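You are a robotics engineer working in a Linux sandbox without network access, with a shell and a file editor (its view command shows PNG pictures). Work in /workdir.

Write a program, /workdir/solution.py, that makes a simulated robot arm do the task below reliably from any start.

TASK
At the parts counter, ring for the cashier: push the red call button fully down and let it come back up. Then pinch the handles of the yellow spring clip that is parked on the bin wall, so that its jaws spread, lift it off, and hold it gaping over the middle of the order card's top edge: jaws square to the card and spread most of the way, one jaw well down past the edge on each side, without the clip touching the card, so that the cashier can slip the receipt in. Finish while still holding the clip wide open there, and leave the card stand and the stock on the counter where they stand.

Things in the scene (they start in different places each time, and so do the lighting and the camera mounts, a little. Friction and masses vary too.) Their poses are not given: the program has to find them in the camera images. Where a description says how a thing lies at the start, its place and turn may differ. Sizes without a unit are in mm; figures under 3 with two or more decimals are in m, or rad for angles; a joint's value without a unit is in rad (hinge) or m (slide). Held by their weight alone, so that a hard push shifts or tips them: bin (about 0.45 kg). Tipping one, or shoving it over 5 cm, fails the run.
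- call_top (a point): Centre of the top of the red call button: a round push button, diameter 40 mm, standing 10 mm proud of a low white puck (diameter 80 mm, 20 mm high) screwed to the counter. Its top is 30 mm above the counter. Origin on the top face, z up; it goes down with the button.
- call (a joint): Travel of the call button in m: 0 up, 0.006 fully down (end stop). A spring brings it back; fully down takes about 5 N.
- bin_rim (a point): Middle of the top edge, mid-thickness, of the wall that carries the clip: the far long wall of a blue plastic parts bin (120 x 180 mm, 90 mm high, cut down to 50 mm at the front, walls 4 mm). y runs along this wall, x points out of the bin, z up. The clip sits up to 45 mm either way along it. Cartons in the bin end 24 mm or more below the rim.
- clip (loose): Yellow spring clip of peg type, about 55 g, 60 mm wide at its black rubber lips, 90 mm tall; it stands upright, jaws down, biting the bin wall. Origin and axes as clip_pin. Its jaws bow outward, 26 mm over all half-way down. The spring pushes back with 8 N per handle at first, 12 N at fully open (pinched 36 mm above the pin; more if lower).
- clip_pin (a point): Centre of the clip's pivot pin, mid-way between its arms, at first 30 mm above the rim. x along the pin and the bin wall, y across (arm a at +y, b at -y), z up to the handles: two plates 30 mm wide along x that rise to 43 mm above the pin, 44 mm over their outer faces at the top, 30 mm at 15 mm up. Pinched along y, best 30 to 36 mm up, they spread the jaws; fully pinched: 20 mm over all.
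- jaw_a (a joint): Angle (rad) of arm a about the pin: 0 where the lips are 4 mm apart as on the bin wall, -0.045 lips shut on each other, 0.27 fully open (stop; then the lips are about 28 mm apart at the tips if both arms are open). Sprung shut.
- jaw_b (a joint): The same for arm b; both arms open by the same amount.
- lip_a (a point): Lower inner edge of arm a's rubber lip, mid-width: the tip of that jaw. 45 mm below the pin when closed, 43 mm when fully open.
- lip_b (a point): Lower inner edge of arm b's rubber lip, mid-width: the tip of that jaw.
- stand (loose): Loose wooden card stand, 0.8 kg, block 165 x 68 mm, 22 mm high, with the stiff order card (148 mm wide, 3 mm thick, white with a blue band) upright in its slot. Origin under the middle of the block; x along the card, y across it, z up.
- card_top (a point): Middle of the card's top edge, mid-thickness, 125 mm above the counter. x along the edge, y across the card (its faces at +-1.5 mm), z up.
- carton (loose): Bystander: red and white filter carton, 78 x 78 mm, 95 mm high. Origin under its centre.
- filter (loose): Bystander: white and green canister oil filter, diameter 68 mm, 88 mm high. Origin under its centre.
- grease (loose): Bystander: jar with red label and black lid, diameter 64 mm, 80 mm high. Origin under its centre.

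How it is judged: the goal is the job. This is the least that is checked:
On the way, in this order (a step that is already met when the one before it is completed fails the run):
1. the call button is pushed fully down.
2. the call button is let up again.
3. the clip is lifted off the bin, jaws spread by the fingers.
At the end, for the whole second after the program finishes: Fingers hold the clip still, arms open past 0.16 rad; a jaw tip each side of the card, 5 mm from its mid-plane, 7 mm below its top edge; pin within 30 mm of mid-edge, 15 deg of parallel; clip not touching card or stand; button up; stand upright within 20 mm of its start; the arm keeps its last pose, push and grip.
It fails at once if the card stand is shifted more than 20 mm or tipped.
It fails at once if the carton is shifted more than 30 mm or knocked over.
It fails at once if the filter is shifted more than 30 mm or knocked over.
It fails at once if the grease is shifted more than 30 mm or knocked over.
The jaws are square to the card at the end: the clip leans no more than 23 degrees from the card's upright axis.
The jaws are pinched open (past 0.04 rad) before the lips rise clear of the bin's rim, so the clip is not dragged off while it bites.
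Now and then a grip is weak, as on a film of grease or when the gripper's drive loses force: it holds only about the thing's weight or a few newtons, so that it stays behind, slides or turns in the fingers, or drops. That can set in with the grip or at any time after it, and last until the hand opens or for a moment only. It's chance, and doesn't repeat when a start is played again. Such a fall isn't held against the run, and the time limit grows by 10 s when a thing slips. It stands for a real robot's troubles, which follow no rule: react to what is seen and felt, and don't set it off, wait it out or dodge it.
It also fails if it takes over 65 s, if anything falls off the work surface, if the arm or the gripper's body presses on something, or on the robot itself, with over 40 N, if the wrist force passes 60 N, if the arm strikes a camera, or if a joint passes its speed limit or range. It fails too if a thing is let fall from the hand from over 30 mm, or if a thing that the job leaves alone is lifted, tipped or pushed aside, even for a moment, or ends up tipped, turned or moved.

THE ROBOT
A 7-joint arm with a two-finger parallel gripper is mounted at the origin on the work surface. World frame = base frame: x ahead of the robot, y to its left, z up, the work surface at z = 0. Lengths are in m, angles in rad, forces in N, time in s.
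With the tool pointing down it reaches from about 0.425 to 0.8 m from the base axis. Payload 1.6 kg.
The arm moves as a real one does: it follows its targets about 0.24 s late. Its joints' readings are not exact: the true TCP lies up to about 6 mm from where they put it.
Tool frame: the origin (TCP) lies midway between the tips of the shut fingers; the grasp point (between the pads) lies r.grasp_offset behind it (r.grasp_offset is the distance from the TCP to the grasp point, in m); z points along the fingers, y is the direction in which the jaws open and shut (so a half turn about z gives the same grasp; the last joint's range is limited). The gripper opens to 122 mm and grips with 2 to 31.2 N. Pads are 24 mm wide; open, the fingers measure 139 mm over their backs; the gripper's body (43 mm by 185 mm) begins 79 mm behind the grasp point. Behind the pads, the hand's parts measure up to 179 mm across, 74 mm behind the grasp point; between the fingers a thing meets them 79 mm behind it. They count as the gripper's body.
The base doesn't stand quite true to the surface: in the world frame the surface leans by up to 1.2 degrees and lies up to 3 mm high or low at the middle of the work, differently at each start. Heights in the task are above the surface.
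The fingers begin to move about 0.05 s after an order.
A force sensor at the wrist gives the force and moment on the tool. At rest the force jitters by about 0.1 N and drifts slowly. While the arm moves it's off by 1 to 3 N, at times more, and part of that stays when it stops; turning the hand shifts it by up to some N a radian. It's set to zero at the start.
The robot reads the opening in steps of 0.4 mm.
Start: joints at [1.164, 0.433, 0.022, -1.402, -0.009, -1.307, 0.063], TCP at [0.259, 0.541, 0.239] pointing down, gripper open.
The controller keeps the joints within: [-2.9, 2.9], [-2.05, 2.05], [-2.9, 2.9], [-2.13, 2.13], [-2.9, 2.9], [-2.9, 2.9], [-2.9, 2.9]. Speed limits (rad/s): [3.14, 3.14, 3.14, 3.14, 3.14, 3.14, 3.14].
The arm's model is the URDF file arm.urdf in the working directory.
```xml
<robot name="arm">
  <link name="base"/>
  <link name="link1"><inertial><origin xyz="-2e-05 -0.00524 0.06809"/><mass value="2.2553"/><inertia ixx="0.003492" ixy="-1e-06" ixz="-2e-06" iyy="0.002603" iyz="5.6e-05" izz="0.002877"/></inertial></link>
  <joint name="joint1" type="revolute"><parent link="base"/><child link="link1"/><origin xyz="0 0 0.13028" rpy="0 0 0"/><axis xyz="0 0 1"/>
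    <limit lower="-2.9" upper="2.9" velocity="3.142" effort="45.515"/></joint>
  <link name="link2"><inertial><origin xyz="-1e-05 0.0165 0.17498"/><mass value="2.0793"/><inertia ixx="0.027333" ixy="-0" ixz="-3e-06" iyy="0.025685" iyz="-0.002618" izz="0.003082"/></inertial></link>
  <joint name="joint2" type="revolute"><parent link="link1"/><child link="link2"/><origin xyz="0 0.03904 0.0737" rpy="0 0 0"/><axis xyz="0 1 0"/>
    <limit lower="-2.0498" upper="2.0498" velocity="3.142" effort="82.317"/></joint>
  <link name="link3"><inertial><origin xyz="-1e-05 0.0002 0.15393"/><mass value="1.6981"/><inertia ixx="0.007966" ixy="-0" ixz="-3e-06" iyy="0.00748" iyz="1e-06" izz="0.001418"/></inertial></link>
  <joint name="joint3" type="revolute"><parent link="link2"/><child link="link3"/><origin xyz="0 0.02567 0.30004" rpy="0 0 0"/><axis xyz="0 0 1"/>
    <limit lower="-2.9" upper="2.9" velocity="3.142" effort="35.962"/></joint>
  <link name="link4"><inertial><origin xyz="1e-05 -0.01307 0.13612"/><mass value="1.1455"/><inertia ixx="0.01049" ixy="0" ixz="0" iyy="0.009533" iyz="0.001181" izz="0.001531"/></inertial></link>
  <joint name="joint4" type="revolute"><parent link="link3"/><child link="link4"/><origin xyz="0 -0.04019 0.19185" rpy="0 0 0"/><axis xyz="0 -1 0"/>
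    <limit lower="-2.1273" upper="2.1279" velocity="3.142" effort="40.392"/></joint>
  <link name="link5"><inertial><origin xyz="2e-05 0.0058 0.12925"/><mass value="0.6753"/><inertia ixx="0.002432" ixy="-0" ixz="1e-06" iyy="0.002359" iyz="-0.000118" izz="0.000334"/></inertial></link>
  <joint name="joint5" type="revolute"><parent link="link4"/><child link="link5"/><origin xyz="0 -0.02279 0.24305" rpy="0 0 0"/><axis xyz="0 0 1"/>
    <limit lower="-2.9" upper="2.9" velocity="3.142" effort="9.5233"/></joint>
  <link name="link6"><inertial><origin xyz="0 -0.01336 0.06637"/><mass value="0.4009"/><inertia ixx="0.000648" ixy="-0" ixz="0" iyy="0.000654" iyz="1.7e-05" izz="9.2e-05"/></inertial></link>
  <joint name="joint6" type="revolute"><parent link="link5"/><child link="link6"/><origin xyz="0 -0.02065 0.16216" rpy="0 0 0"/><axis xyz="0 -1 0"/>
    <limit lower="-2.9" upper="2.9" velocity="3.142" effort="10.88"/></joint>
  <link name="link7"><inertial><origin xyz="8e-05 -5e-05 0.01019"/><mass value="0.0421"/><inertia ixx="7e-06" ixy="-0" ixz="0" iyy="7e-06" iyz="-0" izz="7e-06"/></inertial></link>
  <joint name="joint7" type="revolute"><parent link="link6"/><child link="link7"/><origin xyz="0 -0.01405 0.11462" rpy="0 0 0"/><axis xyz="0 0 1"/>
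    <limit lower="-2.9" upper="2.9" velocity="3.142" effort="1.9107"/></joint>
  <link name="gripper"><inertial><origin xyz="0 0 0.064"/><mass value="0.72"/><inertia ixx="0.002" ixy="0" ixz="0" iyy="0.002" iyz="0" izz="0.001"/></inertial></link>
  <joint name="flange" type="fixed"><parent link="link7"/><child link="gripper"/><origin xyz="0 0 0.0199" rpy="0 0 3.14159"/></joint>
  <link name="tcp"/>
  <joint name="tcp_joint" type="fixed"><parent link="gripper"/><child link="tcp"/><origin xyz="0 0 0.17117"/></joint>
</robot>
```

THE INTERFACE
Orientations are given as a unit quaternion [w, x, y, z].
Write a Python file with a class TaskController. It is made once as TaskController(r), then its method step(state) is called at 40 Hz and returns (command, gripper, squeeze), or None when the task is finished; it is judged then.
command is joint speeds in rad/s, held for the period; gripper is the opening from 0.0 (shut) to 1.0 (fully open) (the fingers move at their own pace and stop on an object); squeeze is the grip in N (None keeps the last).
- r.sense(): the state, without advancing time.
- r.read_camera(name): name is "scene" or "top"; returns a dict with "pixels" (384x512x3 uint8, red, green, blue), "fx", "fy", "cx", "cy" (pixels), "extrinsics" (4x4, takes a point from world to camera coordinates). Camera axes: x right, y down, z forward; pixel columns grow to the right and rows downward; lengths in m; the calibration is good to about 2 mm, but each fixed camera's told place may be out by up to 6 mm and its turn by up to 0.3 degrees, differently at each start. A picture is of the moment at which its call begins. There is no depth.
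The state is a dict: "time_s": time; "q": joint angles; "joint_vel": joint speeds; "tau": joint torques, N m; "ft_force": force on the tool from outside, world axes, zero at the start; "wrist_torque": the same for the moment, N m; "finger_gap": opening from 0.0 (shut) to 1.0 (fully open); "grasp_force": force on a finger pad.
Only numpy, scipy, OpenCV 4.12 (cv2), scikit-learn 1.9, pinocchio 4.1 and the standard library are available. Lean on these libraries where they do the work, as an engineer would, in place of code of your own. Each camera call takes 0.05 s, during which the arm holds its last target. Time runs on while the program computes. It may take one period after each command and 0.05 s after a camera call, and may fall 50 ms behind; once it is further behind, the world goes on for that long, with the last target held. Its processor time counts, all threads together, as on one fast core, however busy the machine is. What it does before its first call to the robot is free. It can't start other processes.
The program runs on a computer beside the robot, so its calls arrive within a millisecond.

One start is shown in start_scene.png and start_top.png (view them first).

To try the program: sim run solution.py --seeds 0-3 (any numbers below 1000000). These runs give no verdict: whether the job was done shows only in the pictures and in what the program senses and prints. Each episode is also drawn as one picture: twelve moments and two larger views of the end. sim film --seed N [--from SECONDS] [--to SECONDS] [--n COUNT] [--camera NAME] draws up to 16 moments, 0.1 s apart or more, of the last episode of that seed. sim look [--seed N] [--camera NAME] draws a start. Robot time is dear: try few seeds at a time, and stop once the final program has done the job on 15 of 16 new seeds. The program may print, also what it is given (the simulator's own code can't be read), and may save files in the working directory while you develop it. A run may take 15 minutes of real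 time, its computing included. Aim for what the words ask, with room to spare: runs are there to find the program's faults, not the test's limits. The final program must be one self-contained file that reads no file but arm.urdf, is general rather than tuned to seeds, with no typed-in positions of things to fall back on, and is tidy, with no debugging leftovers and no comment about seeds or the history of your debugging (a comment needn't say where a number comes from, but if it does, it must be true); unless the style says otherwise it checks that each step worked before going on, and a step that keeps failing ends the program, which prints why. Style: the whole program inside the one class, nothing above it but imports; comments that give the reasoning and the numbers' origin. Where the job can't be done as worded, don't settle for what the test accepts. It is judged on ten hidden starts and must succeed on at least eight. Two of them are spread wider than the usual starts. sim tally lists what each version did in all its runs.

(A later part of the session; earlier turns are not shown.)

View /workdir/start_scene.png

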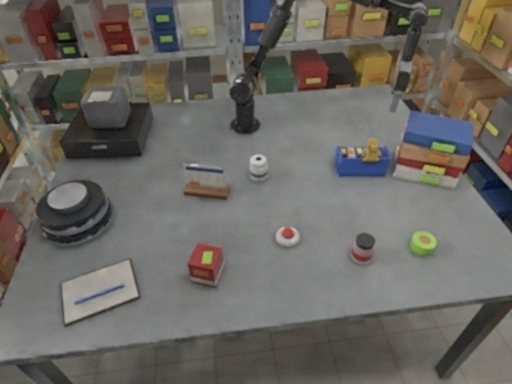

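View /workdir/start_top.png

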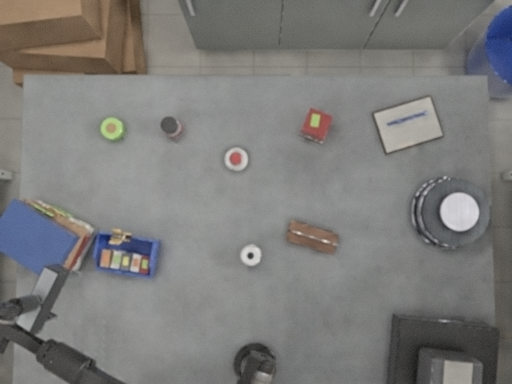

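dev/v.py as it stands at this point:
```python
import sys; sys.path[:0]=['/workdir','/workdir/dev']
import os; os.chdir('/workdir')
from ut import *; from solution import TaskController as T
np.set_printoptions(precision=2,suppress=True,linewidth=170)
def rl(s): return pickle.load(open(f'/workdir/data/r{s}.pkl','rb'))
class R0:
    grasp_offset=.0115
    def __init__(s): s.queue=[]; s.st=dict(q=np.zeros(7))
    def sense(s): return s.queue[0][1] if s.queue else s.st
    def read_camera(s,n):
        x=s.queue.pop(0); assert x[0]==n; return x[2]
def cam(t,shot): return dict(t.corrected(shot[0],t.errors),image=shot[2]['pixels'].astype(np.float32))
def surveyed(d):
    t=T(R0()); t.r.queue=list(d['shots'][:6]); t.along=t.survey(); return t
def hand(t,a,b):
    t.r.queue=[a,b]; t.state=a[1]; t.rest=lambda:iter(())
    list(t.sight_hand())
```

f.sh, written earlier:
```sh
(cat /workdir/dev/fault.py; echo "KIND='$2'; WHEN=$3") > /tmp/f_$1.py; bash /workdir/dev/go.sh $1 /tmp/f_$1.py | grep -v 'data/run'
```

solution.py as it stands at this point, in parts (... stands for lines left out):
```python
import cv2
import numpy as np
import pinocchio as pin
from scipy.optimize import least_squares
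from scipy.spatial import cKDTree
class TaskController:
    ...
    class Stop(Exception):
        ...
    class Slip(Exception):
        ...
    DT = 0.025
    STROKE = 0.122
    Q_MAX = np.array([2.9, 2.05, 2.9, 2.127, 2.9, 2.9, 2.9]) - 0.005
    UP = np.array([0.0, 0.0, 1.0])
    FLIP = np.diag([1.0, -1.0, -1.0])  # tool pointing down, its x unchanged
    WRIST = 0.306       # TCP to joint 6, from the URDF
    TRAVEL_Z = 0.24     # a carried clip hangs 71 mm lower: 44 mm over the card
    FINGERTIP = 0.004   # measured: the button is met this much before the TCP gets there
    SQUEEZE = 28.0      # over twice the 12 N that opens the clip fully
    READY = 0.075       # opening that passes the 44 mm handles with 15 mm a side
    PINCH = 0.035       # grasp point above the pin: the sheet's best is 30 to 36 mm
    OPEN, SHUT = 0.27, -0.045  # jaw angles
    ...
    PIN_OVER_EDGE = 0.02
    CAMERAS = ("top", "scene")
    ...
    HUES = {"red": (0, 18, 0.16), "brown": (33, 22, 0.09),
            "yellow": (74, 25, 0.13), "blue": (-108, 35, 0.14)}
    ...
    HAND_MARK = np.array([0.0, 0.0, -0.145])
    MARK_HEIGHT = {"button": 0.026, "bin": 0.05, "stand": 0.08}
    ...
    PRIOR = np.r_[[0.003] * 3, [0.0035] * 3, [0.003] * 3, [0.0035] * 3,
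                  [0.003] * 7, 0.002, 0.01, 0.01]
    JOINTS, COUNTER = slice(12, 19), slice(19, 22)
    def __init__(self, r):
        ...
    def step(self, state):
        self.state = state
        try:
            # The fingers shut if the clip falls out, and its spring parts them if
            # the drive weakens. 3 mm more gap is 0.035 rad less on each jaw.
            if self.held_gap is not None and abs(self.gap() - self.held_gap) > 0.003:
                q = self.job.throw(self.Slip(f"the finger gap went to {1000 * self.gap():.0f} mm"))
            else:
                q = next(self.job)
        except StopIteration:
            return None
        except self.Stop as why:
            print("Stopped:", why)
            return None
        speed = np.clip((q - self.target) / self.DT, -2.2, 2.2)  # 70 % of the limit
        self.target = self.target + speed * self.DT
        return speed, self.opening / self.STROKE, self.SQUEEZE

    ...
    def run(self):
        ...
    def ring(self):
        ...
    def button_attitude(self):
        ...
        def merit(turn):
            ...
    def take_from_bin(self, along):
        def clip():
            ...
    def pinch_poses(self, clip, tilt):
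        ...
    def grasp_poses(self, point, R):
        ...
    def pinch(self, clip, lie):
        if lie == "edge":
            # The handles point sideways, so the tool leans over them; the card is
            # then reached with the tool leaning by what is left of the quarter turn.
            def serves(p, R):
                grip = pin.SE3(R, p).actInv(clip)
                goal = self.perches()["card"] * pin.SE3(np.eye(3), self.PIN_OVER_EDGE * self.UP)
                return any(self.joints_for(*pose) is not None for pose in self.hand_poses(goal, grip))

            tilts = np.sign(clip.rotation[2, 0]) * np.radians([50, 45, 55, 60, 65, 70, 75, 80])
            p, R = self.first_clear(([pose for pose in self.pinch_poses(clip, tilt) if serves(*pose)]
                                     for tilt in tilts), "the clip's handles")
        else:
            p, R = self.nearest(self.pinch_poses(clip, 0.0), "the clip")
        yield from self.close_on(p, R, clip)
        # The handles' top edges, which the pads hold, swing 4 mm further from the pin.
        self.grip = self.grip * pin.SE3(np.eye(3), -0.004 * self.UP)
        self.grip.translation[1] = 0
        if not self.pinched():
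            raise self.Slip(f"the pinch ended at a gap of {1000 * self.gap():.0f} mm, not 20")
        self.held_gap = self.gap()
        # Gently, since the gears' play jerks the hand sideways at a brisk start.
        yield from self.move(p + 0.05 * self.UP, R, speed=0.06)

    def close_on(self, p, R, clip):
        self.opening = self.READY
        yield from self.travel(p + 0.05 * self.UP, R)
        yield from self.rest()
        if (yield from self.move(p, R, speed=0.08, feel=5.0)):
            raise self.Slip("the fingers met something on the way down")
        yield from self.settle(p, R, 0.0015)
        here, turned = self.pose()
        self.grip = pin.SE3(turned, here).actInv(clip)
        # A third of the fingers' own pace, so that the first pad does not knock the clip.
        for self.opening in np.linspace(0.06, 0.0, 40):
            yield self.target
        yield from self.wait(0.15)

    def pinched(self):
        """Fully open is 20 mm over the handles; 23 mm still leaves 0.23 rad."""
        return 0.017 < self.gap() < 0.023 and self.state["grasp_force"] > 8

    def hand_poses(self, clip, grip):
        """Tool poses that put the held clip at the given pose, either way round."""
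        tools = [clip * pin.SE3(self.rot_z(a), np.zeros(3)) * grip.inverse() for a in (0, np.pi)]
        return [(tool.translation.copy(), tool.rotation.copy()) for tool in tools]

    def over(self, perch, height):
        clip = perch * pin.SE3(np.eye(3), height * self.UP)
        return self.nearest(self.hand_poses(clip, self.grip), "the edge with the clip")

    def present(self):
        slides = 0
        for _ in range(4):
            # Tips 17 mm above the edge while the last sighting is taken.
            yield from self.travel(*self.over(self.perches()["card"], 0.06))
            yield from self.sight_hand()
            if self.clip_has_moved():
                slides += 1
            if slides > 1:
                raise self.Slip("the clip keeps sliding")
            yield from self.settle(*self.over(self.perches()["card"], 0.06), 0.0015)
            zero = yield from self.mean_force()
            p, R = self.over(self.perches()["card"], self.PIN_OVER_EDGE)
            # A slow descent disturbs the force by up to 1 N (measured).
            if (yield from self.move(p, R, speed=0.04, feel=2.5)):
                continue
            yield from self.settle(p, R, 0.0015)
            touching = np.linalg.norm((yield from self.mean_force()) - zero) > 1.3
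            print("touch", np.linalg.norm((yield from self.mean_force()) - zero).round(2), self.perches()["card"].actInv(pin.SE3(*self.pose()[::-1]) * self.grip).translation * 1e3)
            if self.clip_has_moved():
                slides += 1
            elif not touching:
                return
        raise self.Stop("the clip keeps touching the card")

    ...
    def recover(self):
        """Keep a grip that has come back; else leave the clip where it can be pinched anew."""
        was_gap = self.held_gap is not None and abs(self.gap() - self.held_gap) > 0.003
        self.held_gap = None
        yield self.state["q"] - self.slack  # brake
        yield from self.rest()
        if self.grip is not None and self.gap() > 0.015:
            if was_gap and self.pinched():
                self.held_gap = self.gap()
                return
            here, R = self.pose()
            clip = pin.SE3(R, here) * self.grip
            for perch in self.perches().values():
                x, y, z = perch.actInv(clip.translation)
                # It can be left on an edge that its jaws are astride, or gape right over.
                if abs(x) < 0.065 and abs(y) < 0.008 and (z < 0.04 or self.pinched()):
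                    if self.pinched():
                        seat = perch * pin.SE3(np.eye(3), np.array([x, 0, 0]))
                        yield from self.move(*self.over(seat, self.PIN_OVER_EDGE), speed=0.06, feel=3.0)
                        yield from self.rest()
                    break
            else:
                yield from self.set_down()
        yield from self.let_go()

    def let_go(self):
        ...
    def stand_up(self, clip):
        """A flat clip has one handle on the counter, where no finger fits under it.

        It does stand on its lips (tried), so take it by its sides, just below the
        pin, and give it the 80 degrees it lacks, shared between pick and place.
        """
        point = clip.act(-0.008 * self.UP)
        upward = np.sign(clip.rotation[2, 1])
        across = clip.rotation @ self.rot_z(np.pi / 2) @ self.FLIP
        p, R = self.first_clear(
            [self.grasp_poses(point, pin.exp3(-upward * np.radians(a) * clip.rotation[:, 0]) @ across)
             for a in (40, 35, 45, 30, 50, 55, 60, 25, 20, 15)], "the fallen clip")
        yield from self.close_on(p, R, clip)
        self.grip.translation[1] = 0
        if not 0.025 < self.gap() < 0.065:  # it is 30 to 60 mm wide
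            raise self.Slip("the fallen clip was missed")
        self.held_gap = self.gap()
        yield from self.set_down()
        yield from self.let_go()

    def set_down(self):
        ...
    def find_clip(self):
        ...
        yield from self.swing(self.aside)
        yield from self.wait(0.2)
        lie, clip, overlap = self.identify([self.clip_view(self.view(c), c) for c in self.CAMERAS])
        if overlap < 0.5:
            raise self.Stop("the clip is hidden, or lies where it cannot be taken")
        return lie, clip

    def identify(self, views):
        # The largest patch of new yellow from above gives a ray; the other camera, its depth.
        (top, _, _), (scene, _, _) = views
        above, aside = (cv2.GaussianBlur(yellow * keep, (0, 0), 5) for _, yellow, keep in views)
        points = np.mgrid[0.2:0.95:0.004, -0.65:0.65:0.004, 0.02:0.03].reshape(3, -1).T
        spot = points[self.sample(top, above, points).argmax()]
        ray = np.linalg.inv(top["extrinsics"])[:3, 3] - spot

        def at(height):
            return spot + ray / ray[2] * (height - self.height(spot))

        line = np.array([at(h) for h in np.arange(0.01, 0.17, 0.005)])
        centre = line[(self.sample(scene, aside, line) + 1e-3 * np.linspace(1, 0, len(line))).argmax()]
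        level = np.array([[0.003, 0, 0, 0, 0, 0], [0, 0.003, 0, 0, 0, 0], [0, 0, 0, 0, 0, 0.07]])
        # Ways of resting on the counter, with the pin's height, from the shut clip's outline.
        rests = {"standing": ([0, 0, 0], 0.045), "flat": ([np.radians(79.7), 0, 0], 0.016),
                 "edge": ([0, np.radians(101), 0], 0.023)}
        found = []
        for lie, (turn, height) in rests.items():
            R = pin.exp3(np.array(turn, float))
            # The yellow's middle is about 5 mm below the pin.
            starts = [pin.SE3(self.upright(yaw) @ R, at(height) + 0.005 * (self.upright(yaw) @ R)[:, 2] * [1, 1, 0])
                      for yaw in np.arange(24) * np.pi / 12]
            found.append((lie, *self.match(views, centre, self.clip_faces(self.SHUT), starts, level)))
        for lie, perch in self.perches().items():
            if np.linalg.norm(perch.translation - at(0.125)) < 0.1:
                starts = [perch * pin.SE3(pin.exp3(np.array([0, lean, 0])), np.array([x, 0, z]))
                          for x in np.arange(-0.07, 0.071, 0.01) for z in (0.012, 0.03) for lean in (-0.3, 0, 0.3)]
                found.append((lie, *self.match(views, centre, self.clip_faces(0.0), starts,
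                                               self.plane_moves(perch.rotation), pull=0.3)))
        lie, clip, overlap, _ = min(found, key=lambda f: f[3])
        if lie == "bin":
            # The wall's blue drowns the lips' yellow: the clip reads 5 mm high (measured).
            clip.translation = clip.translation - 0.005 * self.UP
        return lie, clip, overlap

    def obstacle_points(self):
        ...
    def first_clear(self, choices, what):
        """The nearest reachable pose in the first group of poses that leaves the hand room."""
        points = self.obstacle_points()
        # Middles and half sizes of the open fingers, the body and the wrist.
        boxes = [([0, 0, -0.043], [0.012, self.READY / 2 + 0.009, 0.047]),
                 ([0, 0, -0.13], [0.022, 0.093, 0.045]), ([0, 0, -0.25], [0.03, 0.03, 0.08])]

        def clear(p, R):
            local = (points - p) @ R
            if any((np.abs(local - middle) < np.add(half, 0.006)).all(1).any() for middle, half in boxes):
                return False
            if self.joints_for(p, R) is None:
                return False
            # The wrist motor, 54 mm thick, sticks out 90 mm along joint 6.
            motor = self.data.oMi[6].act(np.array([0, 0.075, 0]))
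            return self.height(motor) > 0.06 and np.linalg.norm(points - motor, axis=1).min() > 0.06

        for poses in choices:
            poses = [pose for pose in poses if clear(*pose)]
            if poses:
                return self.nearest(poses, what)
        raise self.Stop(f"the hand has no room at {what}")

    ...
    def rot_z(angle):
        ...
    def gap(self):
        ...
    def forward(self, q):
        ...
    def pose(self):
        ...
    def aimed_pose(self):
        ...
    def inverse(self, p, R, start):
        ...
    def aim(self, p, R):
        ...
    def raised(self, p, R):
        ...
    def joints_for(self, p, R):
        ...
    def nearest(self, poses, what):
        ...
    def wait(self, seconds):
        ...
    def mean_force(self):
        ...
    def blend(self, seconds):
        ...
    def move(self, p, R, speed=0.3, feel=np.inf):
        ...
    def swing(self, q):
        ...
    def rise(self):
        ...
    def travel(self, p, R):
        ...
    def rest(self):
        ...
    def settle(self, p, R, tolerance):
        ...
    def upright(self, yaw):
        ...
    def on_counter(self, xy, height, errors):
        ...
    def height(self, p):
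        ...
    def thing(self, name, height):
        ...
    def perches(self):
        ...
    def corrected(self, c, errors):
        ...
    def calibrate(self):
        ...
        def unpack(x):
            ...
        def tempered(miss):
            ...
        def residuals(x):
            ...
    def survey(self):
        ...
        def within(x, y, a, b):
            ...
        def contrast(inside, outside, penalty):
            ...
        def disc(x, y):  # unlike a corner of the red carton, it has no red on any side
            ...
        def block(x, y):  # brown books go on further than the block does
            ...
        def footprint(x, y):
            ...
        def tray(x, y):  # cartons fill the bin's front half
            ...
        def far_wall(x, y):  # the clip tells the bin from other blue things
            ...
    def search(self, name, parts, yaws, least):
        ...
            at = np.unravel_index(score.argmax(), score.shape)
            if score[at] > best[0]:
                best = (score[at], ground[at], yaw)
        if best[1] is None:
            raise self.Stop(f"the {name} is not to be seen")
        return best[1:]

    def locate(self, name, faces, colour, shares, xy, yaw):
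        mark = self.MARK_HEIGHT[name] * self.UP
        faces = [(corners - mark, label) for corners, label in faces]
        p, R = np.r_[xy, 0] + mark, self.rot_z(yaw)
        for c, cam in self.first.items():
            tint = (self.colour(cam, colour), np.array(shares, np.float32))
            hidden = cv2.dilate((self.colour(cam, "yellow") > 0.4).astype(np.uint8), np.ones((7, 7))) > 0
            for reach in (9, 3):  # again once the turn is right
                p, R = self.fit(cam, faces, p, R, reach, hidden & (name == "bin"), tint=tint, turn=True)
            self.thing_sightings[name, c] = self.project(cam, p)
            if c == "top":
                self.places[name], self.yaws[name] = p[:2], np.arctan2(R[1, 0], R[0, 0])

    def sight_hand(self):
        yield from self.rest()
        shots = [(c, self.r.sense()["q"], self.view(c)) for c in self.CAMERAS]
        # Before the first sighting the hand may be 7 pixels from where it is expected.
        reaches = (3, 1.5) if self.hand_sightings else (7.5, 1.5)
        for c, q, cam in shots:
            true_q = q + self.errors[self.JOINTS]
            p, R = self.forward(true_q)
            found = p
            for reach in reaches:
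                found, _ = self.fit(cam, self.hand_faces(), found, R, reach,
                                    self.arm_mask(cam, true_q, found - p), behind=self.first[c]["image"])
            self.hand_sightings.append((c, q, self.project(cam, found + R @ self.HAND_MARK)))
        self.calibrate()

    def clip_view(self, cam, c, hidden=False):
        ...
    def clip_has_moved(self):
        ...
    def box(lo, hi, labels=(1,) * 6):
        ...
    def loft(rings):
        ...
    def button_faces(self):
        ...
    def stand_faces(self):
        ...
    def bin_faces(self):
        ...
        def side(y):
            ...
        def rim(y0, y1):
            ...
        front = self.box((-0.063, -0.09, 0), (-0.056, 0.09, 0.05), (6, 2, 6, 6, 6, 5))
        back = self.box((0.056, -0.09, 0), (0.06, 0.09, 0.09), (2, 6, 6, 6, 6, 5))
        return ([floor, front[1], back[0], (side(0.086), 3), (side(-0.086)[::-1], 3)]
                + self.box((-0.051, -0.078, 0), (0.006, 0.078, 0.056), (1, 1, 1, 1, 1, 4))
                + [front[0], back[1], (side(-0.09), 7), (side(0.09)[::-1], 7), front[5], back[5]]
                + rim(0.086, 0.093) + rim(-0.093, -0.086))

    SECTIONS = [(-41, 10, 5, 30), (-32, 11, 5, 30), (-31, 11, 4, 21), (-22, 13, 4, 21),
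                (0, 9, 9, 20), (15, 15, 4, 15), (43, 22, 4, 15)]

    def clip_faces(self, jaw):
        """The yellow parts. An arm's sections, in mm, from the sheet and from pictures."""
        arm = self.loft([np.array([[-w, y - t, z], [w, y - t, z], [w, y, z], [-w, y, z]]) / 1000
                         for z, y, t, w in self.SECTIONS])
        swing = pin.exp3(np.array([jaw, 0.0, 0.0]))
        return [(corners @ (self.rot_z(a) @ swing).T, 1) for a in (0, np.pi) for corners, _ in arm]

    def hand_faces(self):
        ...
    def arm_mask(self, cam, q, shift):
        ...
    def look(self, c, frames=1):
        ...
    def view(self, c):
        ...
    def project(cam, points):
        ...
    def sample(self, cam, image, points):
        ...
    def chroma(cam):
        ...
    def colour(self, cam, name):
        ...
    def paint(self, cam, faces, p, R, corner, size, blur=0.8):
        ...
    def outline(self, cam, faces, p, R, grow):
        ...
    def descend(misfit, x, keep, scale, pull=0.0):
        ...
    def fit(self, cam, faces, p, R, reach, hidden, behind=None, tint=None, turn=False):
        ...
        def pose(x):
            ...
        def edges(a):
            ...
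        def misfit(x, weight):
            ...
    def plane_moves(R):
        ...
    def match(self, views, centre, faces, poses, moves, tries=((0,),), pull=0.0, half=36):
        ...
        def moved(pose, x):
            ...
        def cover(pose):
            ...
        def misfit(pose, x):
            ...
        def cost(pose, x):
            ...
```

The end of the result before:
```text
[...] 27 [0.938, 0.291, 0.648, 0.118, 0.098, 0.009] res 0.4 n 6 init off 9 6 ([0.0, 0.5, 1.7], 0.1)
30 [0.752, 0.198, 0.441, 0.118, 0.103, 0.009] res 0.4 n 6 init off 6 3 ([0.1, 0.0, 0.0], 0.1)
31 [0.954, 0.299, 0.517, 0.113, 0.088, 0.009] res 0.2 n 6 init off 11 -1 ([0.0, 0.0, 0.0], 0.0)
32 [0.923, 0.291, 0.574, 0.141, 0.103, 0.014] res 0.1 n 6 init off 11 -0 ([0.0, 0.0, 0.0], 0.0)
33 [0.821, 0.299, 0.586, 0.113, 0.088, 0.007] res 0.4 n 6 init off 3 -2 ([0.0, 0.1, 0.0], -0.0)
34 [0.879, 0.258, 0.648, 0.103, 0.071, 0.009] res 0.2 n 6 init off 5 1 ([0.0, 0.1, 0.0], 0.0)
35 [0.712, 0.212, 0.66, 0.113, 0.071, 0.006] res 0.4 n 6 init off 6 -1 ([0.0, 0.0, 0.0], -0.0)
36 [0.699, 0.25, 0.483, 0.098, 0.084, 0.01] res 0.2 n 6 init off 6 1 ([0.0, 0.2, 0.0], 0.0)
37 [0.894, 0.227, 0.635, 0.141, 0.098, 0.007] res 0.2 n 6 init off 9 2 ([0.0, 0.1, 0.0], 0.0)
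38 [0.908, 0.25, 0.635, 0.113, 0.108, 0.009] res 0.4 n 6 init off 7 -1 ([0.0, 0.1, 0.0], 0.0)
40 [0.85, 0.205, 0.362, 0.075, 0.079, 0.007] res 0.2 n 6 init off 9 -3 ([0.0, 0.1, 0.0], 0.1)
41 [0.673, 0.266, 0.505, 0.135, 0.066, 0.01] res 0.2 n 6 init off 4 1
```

```bash
cd /workdir; bash dev/f.sh 41 fake2 never; bash dev/f.sh 42-43 drop mid; grep -n 'print(' solution.py
```

```text
seed 41: ran (56.51 s, 5.01 s of it while the program computed)
  peaks (forces smoothed over 0.04 s; joint_speed as a share of its limit): {'wrist_N': 13.29, 'joint_speed': 0.47}
  printed:
    held -1.1 2.3 0.82
    FAKE
    held 4.2 1.3 0.9
    touch 0.26 [-0.231   0.4542 19.9337]
    FAKE
    held 11.5 0.1 0.9
    held 5.8 1.9 0.92
    touch 0.18 [ 0.1734 -0.4222 20.0638]
    held 6.2 2.5 0.89
    held 1.2 1.3 0.9
    Slip at 36.5 s: the clip keeps sliding.
    found 42.6 card [0.4791 0.2747 0.1485] [-0.0122 -0.0066  0.0869] 0.89
    held 5.2 0.5 0.93
    touch 0.27 [ 0.0266 -0.0849 20.0765]
    held 4.9 0.0 0.92
    Done: the clip is held open over the card.
    drift mm [ 0.1991 -0.3825 -0.0339]
seed 41 drawn, picture: /workdir/pics/film_51_41.png
1 run
seed 42: ran (30.64 s, 3.52 s of it while the program computed)
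  peaks (forces smoothed over 0.04 s; joint_speed as a share of its limit): {'wrist_N': 13.64, 'joint_speed': 0.48}
  printed:
    held -0.2 2.0 0.82
    FAULT drop 25.7 [0.573  0.1165 0.2445]
    Slip at 25.8 s: the finger gap went to 24 mm.
    found 29.0 edge [0.6297 0.176  0.0253] [ 3.1177  1.3834 -2.3975] 0.83
    Stopped: the hand has no room at the clip's handles
seed 43: ran (47.49 s, 3.59 s of it while the program computed)
  peaks (forces smoothed over 0.04 s; joint_speed as a share of its limit): {'wrist_N': 14.15, 'joint_speed': 0.48}
  printed:
    held -4.8 1.9 0.87
    FAULT drop 24.1 [0.594  0.0656 0.2481]
    Slip at 24.2 s: the finger gap went to 24 mm.
    found 27.4 edge [0.5334 0.3538 0.0217] [-3.1249  1.3737 -1.4852] 0.87
    held 10.2 2.1 0.92
    touch 0.22 [-0.0092  0.1492 20.2035]
    held 5.9 1.8 0.91
    Done: the clip is held open over the card.
    drift mm [-0.0124 -0.0008 -0.0374]
seed 42 drawn, picture: /workdir/pics/film_53_42.png
seed 43 drawn, picture: /workdir/pics/film_53_43.png
2 run
91:            print("Stopped:", why)
115:                print("Done: the clip is held open over the card.")
118:                print(f"Slip at {self.state['time_s']:.1f} s: {what}.")
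272:            print("touch", np.linalg.norm((yield from self.mean_force()) - zero).round(2), self.perches()["card"].actInv(pin.SE3(*self.pose()[::-1]) * self.grip).translation * 1e3)
656:        def footprint(x, y):
773:        print("held", round(sunk * 1e3, 1), round(np.degrees(turned), 1), round(overlap, 2))
```

```bash
cd /workdir/dev; cat > t20.py <<'E'
from v import *
d=rl(42);t=surveyed(d)
for k in 'errors places yaws'.split(): setattr(t,k,d[k])
S=d['shots'];t.target=S[-1][1]['q']
lie,clip,ov=t.identify([t.clip_view(cam(t,sh),sh[0]) for sh in S[-2:]]);print(lie,clip)
P=t.obstacle_points();c=cam(t,S[-2]);im=c['image'].copy()
for u,v in proj(c,P).round().astype(int):
    if 0<=u<512 and 0<=v<384: im[v,u]=im[v,u]*.5+[0,128,0]
save('t.png',cv2.resize(np.hstack([c['image'],im]),None,fx=1.8,fy=1.8))
goal=t.perches()['card']*pin.SE3(np.eye(3),.02*t.UP)
for a in (30,40,45,50,55,60,70,80):
    for p,R in t.pinch_poses(clip,np.sign(clip.rotation[2,0])*np.radians(a)):
        try: t.first_clear([[(p,R)]],'');ok=True
        except T.Stop: ok=False
        print(a,R[:,2],'ik',t.joints_for(p,R),'clear',ok,'serves',[t.joints_for(*x) is not None for x in t.hand_poses(goal,pin.SE3(R,p).actInv(clip))])
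E
python t20.py
```

View /workdir/pics/t.png

```text
edge   R =
 -0.137928  -0.689219   0.711304
 -0.125174    0.72454   0.677771
 -0.982501 0.00444698  -0.186207
  p = 0.629998 0.176216 0.025345

30 [-0.68 -0.65 -0.33] ik None clear False serves [True, False]
30 [-0.68 -0.65 -0.33] ik None clear False serves [True, True]
40 [-0.63 -0.6  -0.49] ik None clear False serves [False, False]
40 [-0.63 -0.6  -0.49] ik None clear False serves [False, True]
45 [-0.6  -0.57 -0.56] ik None clear False serves [False, False]
45 [-0.6  -0.57 -0.56] ik None clear False serves [False, True]
50 [-0.56 -0.53 -0.63] ik None clear False serves [False, False]
50 [-0.56 -0.53 -0.63] ik None clear False serves [False, True]
55 [-0.52 -0.49 -0.7 ] ik None clear False serves [False, False]
55 [-0.52 -0.49 -0.7 ] ik None clear False serves [False, True]
60 [-0.48 -0.45 -0.76] ik None clear False serves [False, False]
60 [-0.48 -0.45 -0.76] ik None clear False serves [False, True]
70 [-0.37 -0.35 -0.86] ik [ 0.41  1.06  0.02 -0.28 -0.25 -2.31 -0.45] clear False serves [False, False]
70 [-0.37 -0.35 -0.86] ik [ 0.41  1.06  0.02 -0.28 -0.25 -2.31  2.69] clear False serves [False, False]
80 [-0.26 -0.24 -0.94] ik [ 0.39  0.86  0.02 -0.67 -0.15 -1.96 -0.39] clear False serves [False, False]
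80 [-0.26 -0.24 -0.94] ik None clear False serves [False, False]
```

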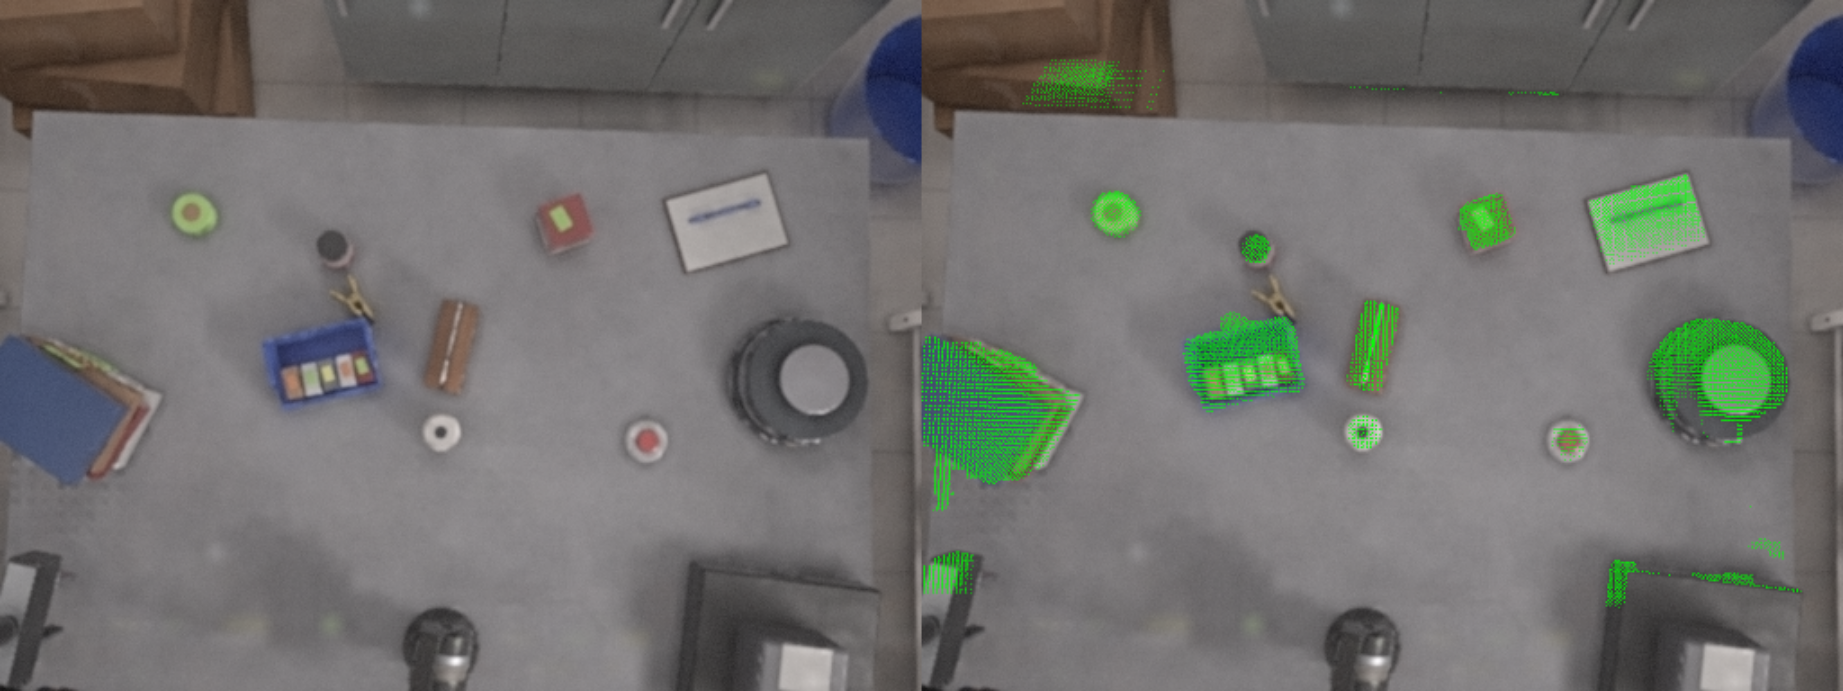

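```bash
cd /workdir; python - <<'E'
s=open('solution.py').read()
s=''.join(l for l in s.splitlines(True) if 'print("touch"' not in l and 'print("held"' not in l)
def rep(a,b):
    global s
    assert a in s,a
    s=s.replace(a,b)
rep('''    SECTIONS = [(-41, 10, 5, 30), (-32, 11, 5, 30), (-31, 11, 4, 21), (-22, 13, 4, 21),
                (0, 9, 9, 20), (15, 15, 4, 15), (43, 22, 4, 15)]

''','')
rep('''        """The yellow parts. An arm's sections, in mm, from the sheet and from pictures."""
''','''        """The yellow parts, about the pin; from the sheet and from pictures."""
        # Height, outer face, thickness and half width along one arm, in mm.
        sections = [(-41, 10, 5, 30), (-32, 11, 5, 30), (-31, 11, 4, 21), (-22, 13, 4, 21),
                    (0, 9, 9, 20), (15, 15, 4, 15), (43, 22, 4, 15)]
''')
rep("in self.SECTIONS])","in sections])")
rep("        # Middles and half sizes of the open fingers, the body and the wrist.\n","        # Middles and half sizes of the open fingers, the body and the wrist. They get\n        # 10 mm more, since the points stop about that short of a thing's faces.\n")
rep("np.add(half, 0.006)","np.add(half, 0.01)")
rep('''            if self.held_gap is not None and abs(self.gap() - self.held_gap) > 0.003:
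                q =''','''            if self.gap_has_changed():
                q =''')
rep('''            # The fingers shut if the clip falls out, and its spring parts them if
            # the drive weakens. 3 mm more gap is 0.035 rad less on each jaw.
''','')
rep("was_gap = self.held_gap is not None and abs(self.gap() - self.held_gap) > 0.003","was_gap = self.gap_has_changed()")
rep('''    def hand_poses(''','''    def gap_has_changed(self):
        """The fingers shut if the clip falls out, and its spring parts them if the drive weakens."""
        return self.held_gap is not None and abs(self.gap() - self.held_gap) > 0.003

    def hand_poses(''')
rep('''    def close_on(self, p, R, clip):
''','''    def close_on(self, p, R, clip):
        """Come down on a grasp pose from above, note the clip's pose in the tool frame, and shut."""
''')
rep('''    def over(self, perch, height):
''','''    def over(self, perch, height):
        """Tool pose that holds the clip square over an edge, its pin at the given height."""
''')
rep('''    def present(self):
''','''    def present(self):
        """Lower the clip astride the card. One slide is allowed for; a second calls for a new grip."""
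''')
rep('''    def identify(self, views):
''','''    def identify(self, views):
        """Try each way the clip can rest against both views; return the best, its pose and overlap."""
''')
rep('''    def locate(self, name, faces, colour, shares, xy, yaw):
''','''    def locate(self, name, faces, colour, shares, xy, yaw):
        """Fit a thing in both first pictures; shares marks the labels that have its colour."""
''')
rep('''    def sight_hand(self):
''','''    def sight_hand(self):
        """Find the gripper's body in both pictures and renew the calibration."""
''')
rep('''        self.grip.translation[1] = 0
        if not self.pinched():''','''        self.grip.translation[1] = 0  # the pads centre it
        if not self.pinched():''')
rep('''hidden = cv2.dilate((self.colour(cam, "yellow") > 0.4).astype(np.uint8), np.ones((7, 7))) > 0
''','''# The clip is no part of the bin's shape, so its pixels are left out there.
            hidden = cv2.dilate((self.colour(cam, "yellow") > 0.4).astype(np.uint8), np.ones((7, 7))) > 0
''')
open('solution.py','w').write(s)
E
sed -n 1,400p solution.py; awk 'length>120' solution.py; wc -l solution.py
```

```text
import cv2
import numpy as np
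import pinocchio as pin
from scipy.optimize import least_squares
from scipy.spatial import cKDTree


class TaskController:
    """Ring the bell, pinch the clip off the bin, hold it gaping over the card.

    The open jaws leave 9 mm of play each way (tips 14 mm out, 5 mm wanted), but
    cameras and arm together can be out by 20 mm. So shapes of known size, the
    gripper's body among them, are fitted to both pictures, and one least-squares
    solution for the camera, joint and counter errors brings hand and things
    into the same frame. It is renewed above each thing before touching it.

    The job is a generator that yields one joint target per period. Units are
    m, rad, N and s. Sizes are from the task sheet unless marked as measured.
    """

    class Stop(Exception):
        """The job cannot go on."""

    class Slip(Exception):
        """The clip is not held as it should be."""

    DT = 0.025
    STROKE = 0.122
    Q_MAX = np.array([2.9, 2.05, 2.9, 2.127, 2.9, 2.9, 2.9]) - 0.005
    UP = np.array([0.0, 0.0, 1.0])
    FLIP = np.diag([1.0, -1.0, -1.0])  # tool pointing down, its x unchanged
    WRIST = 0.306       # TCP to joint 6, from the URDF
    TRAVEL_Z = 0.24     # a carried clip hangs 71 mm lower: 44 mm over the card
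    FINGERTIP = 0.004   # measured: the button is met this much before the TCP gets there
    SQUEEZE = 28.0      # over twice the 12 N that opens the clip fully
    READY = 0.075       # opening that passes the 44 mm handles with 15 mm a side
    PINCH = 0.035       # grasp point above the pin: the sheet's best is 30 to 36 mm
    OPEN, SHUT = 0.27, -0.045  # jaw angles
    # Pin above the card's edge at the end. The tips are then 23 mm past the edge;
    # the hub is about 15 mm clear of it (measured by touch).
    PIN_OVER_EDGE = 0.02

    CAMERAS = ("top", "scene")
    # Hue and its spread in degrees, and full saturation; read off the pictures.
    HUES = {"red": (0, 18, 0.16), "brown": (33, 22, 0.09),
            "yellow": (74, 25, 0.13), "blue": (-108, 35, 0.14)}
    # A fit is recorded as the pixel of one point amid the edges that it rests on.
    HAND_MARK = np.array([0.0, 0.0, -0.145])
    MARK_HEIGHT = {"button": 0.026, "bin": 0.05, "stand": 0.08}
    # Expected size of the errors, about half the sheet's limits: turn and shift of
    # each camera, 7 joint offsets, then the counter's height and two slopes.
    PRIOR = np.r_[[0.003] * 3, [0.0035] * 3, [0.003] * 3, [0.0035] * 3,
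                  [0.003] * 7, 0.002, 0.01, 0.01]
    JOINTS, COUNTER = slice(12, 19), slice(19, 22)

    def __init__(self, r):
        cv2.setNumThreads(1)
        self.r = r
        self.model = pin.buildModelFromUrdf("arm.urdf")
        self.data = self.model.createData()
        self.tcp = self.model.getFrameId("tcp")
        self.errors = np.zeros(len(self.PRIOR))
        self.first = {}            # the first pictures, with the cameras as told
        self.other_yellow = {}     # pixels that are yellow without being the clip
        self.places, self.yaws = {}, {}
        self.thing_sightings, self.hand_sightings = {}, []
        self.button_touch = None   # joint readings with the button on its stop
        self.obstacles = None
        self.grip = None           # the clip's pose in the tool frame
        self.held_gap = None       # finger gap to watch while the clip is held
        self.opening = self.STROKE
        self.slack = np.zeros(7)   # reading minus target at rest: play in the gears
        self.state = r.sense()
        self.target = self.state["q"].copy()
        # A short swing from the start takes the arm out of the top camera's way.
        self.aside = self.target + [0.25, 0, 0, 0, 0, 0, 0]
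        self.job = self.run()

    def step(self, state):
        self.state = state
        try:
            if self.gap_has_changed():
                q = self.job.throw(self.Slip(f"the finger gap went to {1000 * self.gap():.0f} mm"))
            else:
                q = next(self.job)
        except StopIteration:
            return None
        except self.Stop as why:
            print("Stopped:", why)
            return None
        speed = np.clip((q - self.target) / self.DT, -2.2, 2.2)  # 70 % of the limit
        self.target = self.target + speed * self.DT
        return speed, self.opening / self.STROKE, self.SQUEEZE

    # ------------------------------------------------------------------ the job

    def run(self):
        yield from self.swing(self.aside)
        yield from self.wait(0.3)
        along = self.survey()
        yield from self.ring()
        for attempt in range(6):
            try:
                if attempt == 0:
                    yield from self.take_from_bin(along)
                elif self.grip is None:
                    lie, clip = yield from self.find_clip()
                    if lie == "flat":
                        yield from self.stand_up(clip)
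                        continue
                    yield from self.pinch(clip, lie)
                yield from self.present()
                print("Done: the clip is held open over the card.")
                return
            except self.Slip as what:
                print(f"Slip at {self.state['time_s']:.1f} s: {what}.")
                yield from self.recover()
        raise self.Stop("the clip could not be kept in the fingers")

    def ring(self):
        self.opening = 0.0
        R = self.button_attitude()
        for _ in range(3):
            yield from self.travel(self.thing("button", 0.19), R)
            yield from self.sight_hand()
            p = self.thing("button", 0.03 + self.FINGERTIP + 0.009)
            # Moving alone disturbs the force by up to 5 N (measured).
            if (yield from self.move(p, R, speed=0.2, feel=10.0)):
                continue
            yield from self.settle(p, R, 0.003)
            zero = yield from self.mean_force()
            met = None
            # The spring starts at 1.5 N (measured) and ends at 5 N: 10 N is the stop.
            for _ in range(160):
                push = self.state["ft_force"][2] - zero[2]
                if push < 1.0:
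                    met = None
                elif met is None:
                    met = self.pose()[0][2]
                if push > 10 or p[2] < self.thing("button", 0.012)[2]:
                    break
                p = p - self.UP * self.DT * (0.01 if met is None else 0.006)
                yield self.aim(p, R)
            bottom, touch = self.pose()[0], self.state["q"].copy()
            # Only the button gives 6 mm before it stops, and then follows the
            # finger back up: half-way up it still pushes with about 3 N.
            pressed = push > 10 and met - bottom[2] > 0.004
            yield from self.wait(0.15)
            yield from self.move(bottom + 0.003 * self.UP, R)
            yield from self.wait(0.2)
            follows = (yield from self.mean_force())[2] - zero[2] > 0.8
            yield from self.move(np.r_[bottom[:2], self.TRAVEL_Z], R)
            if pressed and follows:
                self.button_touch = touch
                return
        raise self.Stop("the button was not felt to go down and come back")

    def button_attitude(self):
        """Turn the 185 mm body, which comes down to 115 mm, clear of card and clip."""
        button = self.thing("button", 0)
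        bearing = np.arctan2(button[1], button[0])
        tall = np.array([perch.act(np.array([x, y, 0])) for perch in self.perches().values()
                         for x in np.linspace(-0.075, 0.075, 16) for y in (-0.02, 0.02)])

        def merit(turn):
            local = np.abs((tall - button) @ self.rot_z(bearing + turn))[:, :2]
            room = np.linalg.norm(np.maximum(local - [0.0215, 0.0925], 0), axis=1).min()
            # At about 0.9 rad the wrist hides little of it from the top camera.
            return min(room, 0.05) - 0.005 * abs(turn - 0.9)

        turn = max(np.linspace(-np.pi / 2, np.pi / 2, 25), key=merit)
        # Straight down, the arm reaches no nearer than 0.425 m: lean in for less.
        lean = max(0.0, 0.44 - np.hypot(*button[:2])) / self.WRIST
        return self.rot_z(bearing) @ pin.exp3(np.array([0, lean, 0])) @ self.rot_z(turn) @ self.FLIP

    def take_from_bin(self, along):
        def clip():
            return self.perches()["bin"] * pin.SE3(np.eye(3), np.array([along, 0, 0.03]))

        self.opening = self.READY
        p, R = self.nearest(self.pinch_poses(clip(), 0.0), "the clip")
        yield from self.travel(p + 0.05 * self.UP, R)
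        yield from self.sight_hand()
        yield from self.pinch(clip(), "bin")
        yield from self.rest()
        if self.clip_has_moved():
            raise self.Slip("the clip did not come up with the hand")

    def pinch_poses(self, clip, tilt):
        """Both ways round of holding the handles, the tool turned by tilt about the jaws' axis."""
        point = clip.act(self.PINCH * self.UP)
        return self.grasp_poses(point, clip.rotation @ pin.exp3(np.array([0, tilt, 0])) @ self.FLIP)

    def grasp_poses(self, point, R):
        p = point + self.r.grasp_offset * R[:, 2]
        # Keep the lowest corner of the 24 mm wide fingers 3 mm off the counter.
        low = self.height(p) + self.FINGERTIP * R[2, 2] - 0.012 * abs(R[2, 0])
        p = p + max(0.0, 0.003 - low) * self.UP
        return [(p, R), (p, R @ self.rot_z(np.pi))]

    def pinch(self, clip, lie):
        if lie == "edge":
            # The handles point sideways, so the tool leans over them; the card is
            # then reached with the tool leaning by what is left of the quarter turn.
            def serves(p, R):
                grip = pin.SE3(R, p).actInv(clip)
                goal = self.perches()["card"] * pin.SE3(np.eye(3), self.PIN_OVER_EDGE * self.UP)
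                return any(self.joints_for(*pose) is not None for pose in self.hand_poses(goal, grip))

            tilts = np.sign(clip.rotation[2, 0]) * np.radians([50, 45, 55, 60, 65, 70, 75, 80])
            p, R = self.first_clear(([pose for pose in self.pinch_poses(clip, tilt) if serves(*pose)]
                                     for tilt in tilts), "the clip's handles")
        else:
            p, R = self.nearest(self.pinch_poses(clip, 0.0), "the clip")
        yield from self.close_on(p, R, clip)
        # The handles' top edges, which the pads hold, swing 4 mm further from the pin.
        self.grip = self.grip * pin.SE3(np.eye(3), -0.004 * self.UP)
        self.grip.translation[1] = 0  # the pads centre it
        if not self.pinched():
            raise self.Slip(f"the pinch ended at a gap of {1000 * self.gap():.0f} mm, not 20")
        self.held_gap = self.gap()
        # Gently, since the gears' play jerks the hand sideways at a brisk start.
        yield from self.move(p + 0.05 * self.UP, R, speed=0.06)

    def close_on(self, p, R, clip):
        """Come down on a grasp pose from above, note the clip's pose in the tool frame, and shut."""
        self.opening = self.READY
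        yield from self.travel(p + 0.05 * self.UP, R)
        yield from self.rest()
        if (yield from self.move(p, R, speed=0.08, feel=5.0)):
            raise self.Slip("the fingers met something on the way down")
        yield from self.settle(p, R, 0.0015)
        here, turned = self.pose()
        self.grip = pin.SE3(turned, here).actInv(clip)
        # A third of the fingers' own pace, so that the first pad does not knock the clip.
        for self.opening in np.linspace(0.06, 0.0, 40):
            yield self.target
        yield from self.wait(0.15)

    def pinched(self):
        """Fully open is 20 mm over the handles; 23 mm still leaves 0.23 rad."""
        return 0.017 < self.gap() < 0.023 and self.state["grasp_force"] > 8

    def gap_has_changed(self):
        """The fingers shut if the clip falls out, and its spring parts them if the drive weakens."""
        return self.held_gap is not None and abs(self.gap() - self.held_gap) > 0.003

    def hand_poses(self, clip, grip):
        """Tool poses that put the held clip at the given pose, either way round."""
        tools = [clip * pin.SE3(self.rot_z(a), np.zeros(3)) * grip.inverse() for a in (0, np.pi)]
        return [(tool.translation.copy(), tool.rotation.copy()) for tool in tools]

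    def over(self, perch, height):
        """Tool pose that holds the clip square over an edge, its pin at the given height."""
        clip = perch * pin.SE3(np.eye(3), height * self.UP)
        return self.nearest(self.hand_poses(clip, self.grip), "the edge with the clip")

    def present(self):
        """Lower the clip astride the card. One slide is allowed for; a second calls for a new grip."""
        slides = 0
        for _ in range(4):
            # Tips 17 mm above the edge while the last sighting is taken.
            yield from self.travel(*self.over(self.perches()["card"], 0.06))
            yield from self.sight_hand()
            if self.clip_has_moved():
                slides += 1
            if slides > 1:
                raise self.Slip("the clip keeps sliding")
            yield from self.settle(*self.over(self.perches()["card"], 0.06), 0.0015)
            zero = yield from self.mean_force()
            p, R = self.over(self.perches()["card"], self.PIN_OVER_EDGE)
            # A slow descent disturbs the force by up to 1 N (measured).
            if (yield from self.move(p, R, speed=0.04, feel=2.5)):
                continue
            yield from self.settle(p, R, 0.0015)
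            touching = np.linalg.norm((yield from self.mean_force()) - zero) > 1.3
            if self.clip_has_moved():
                slides += 1
            elif not touching:
                return
        raise self.Stop("the clip keeps touching the card")

    # ----------------------------------------------------------- after a slip

    def recover(self):
        """Keep a grip that has come back; else leave the clip where it can be pinched anew."""
        was_gap = self.gap_has_changed()
        self.held_gap = None
        yield self.state["q"] - self.slack  # brake
        yield from self.rest()
        if self.grip is not None and self.gap() > 0.015:
            if was_gap and self.pinched():
                self.held_gap = self.gap()
                return
            here, R = self.pose()
            clip = pin.SE3(R, here) * self.grip
            for perch in self.perches().values():
                x, y, z = perch.actInv(clip.translation)
                # It can be left on an edge that its jaws are astride, or gape right over.
                if abs(x) < 0.065 and abs(y) < 0.008 and (z < 0.04 or self.pinched()):
                    if self.pinched():
                        seat = perch * pin.SE3(np.eye(3), np.array([x, 0, 0]))
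                        yield from self.move(*self.over(seat, self.PIN_OVER_EDGE), speed=0.06, feel=3.0)
                        yield from self.rest()
                    break
            else:
                yield from self.set_down()
        yield from self.let_go()

    def let_go(self):
        self.held_gap = self.grip = None
        if self.gap() > 0.015:
            # Slowly, so that the clip's spring shuts the jaws without a jump.
            for self.opening in np.arange(self.gap() - 0.004, self.READY, 0.0012):
                yield self.target
            yield from self.wait(0.2)
        self.opening = self.READY

    def stand_up(self, clip):
        """A flat clip has one handle on the counter, where no finger fits under it.

        It does stand on its lips (tried), so take it by its sides, just below the
        pin, and give it the 80 degrees it lacks, shared between pick and place.
        """
        point = clip.act(-0.008 * self.UP)
        upward = np.sign(clip.rotation[2, 1])
        across = clip.rotation @ self.rot_z(np.pi / 2) @ self.FLIP
        p, R = self.first_clear(
            [self.grasp_poses(point, pin.exp3(-upward * np.radians(a) * clip.rotation[:, 0]) @ across)
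             for a in (40, 35, 45, 30, 50, 55, 60, 25, 20, 15)], "the fallen clip")
        yield from self.close_on(p, R, clip)
        self.grip.translation[1] = 0
        if not 0.025 < self.gap() < 0.065:  # it is 30 to 60 mm wide
            raise self.Slip("the fallen clip was missed")
        self.held_gap = self.gap()
        yield from self.set_down()
        yield from self.let_go()

    def set_down(self):
        """Stand the held clip on its lips at the nearest free place on the counter."""
        spots = np.mgrid[0.3:0.75:0.04, -0.5:0.5:0.04].reshape(2, -1).T
        radius = np.linalg.norm(spots, axis=1)
        room = cKDTree(self.obstacle_points()[:, :2]).query(spots)[0]
        spots = spots[(radius > 0.48) & (radius < 0.72) & (room > 0.08)]
        spots = spots[np.argsort(np.linalg.norm(spots - self.pose()[0][:2], axis=1))]
        # The lips are 45 mm below the pin; start 15 mm higher and feel for the counter.
        p, R = self.first_clear(
            ([pose for yaw in np.arange(6) * np.pi / 6 for pose in self.hand_poses(
                pin.SE3(self.upright(yaw), self.on_counter(xy, 0.045, self.errors)), self.grip)]
             for xy in spots[:40]), "a free place on the counter")
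        yield from self.travel(p + 0.015 * self.UP, R)
        yield from self.rest()
        yield from self.move(p - 0.012 * self.UP, R, speed=0.015, feel=1.8)
        yield from self.rest()

    def find_clip(self):
        """Take the arm out of the cameras' way and tell how and where the clip lies."""
        yield from self.rise()
        yield from self.swing(self.aside)
        yield from self.wait(0.2)
        lie, clip, overlap = self.identify([self.clip_view(self.view(c), c) for c in self.CAMERAS])
        if overlap < 0.5:
            raise self.Stop("the clip is hidden, or lies where it cannot be taken")
        return lie, clip

    def identify(self, views):
        """Try each way the clip can rest against both views; return the best, its pose and overlap."""
        # The largest patch of new yellow from above gives a ray; the other camera, its depth.
        (top, _, _), (scene, _, _) = views
        above, aside = (cv2.GaussianBlur(yellow * keep, (0, 0), 5) for _, yellow, keep in views)
        points = np.mgrid[0.2:0.95:0.004, -0.65:0.65:0.004, 0.02:0.03].reshape(3, -1).T
        spot = points[self.sample(top, above, points).argmax()]
        ray = np.linalg.inv(top["extrinsics"])[:3, 3] - spot

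        def at(height):
            return spot + ray / ray[2] * (height - self.height(spot))

        line = np.array([at(h) for h in np.arange(0.01, 0.17, 0.005)])
        centre = line[(self.sample(scene, aside, line) + 1e-3 * np.linspace(1, 0, len(line))).argmax()]
        level = np.array([[0.003, 0, 0, 0, 0, 0], [0, 0.003, 0, 0, 0, 0], [0, 0, 0, 0, 0, 0.07]])
        # Ways of resting on the counter, with the pin's height, from the shut clip's outline.
        rests = {"standing": ([0, 0, 0], 0.045), "flat": ([np.radians(79.7), 0, 0], 0.016),
                 "edge": ([0, np.radians(101), 0], 0.023)}
        found = []
        for lie, (turn, height) in rests.items():
            R = pin.exp3(np.array(turn, float))
            # The yellow's middle is about 5 mm below the pin.
            starts = [pin.SE3(self.upright(yaw) @ R, at(height) + 0.005 * (self.upright(yaw) @ R)[:, 2] * [1, 1, 0])
                      for yaw in np.arange(24) * np.pi / 12]
            found.append((lie, *self.match(views, centre, self.clip_faces(self.SHUT), starts, level)))
        for lie, perch in self.perches().items():
            if np.linalg.norm(perch.translation - at(0.125)) < 0.1:
                starts = [perch * pin.SE3(pin.exp3(np.array([0, lean, 0])), np.array([x, 0, z]))
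                          for x in np.arange(-0.07, 0.071, 0.01) for z in (0.012, 0.03) for lean in (-0.3, 0, 0.3)]
                found.append((lie, *self.match(views, centre, self.clip_faces(0.0), starts,
                                               self.plane_moves(perch.rotation), pull=0.3)))
        lie, clip, overlap, _ = min(found, key=lambda f: f[3])
        if lie == "bin":
            # The wall's blue drowns the lips' yellow: the clip reads 5 mm high (measured).
            clip.translation = clip.translation - 0.005 * self.UP
1019 solution.py
```

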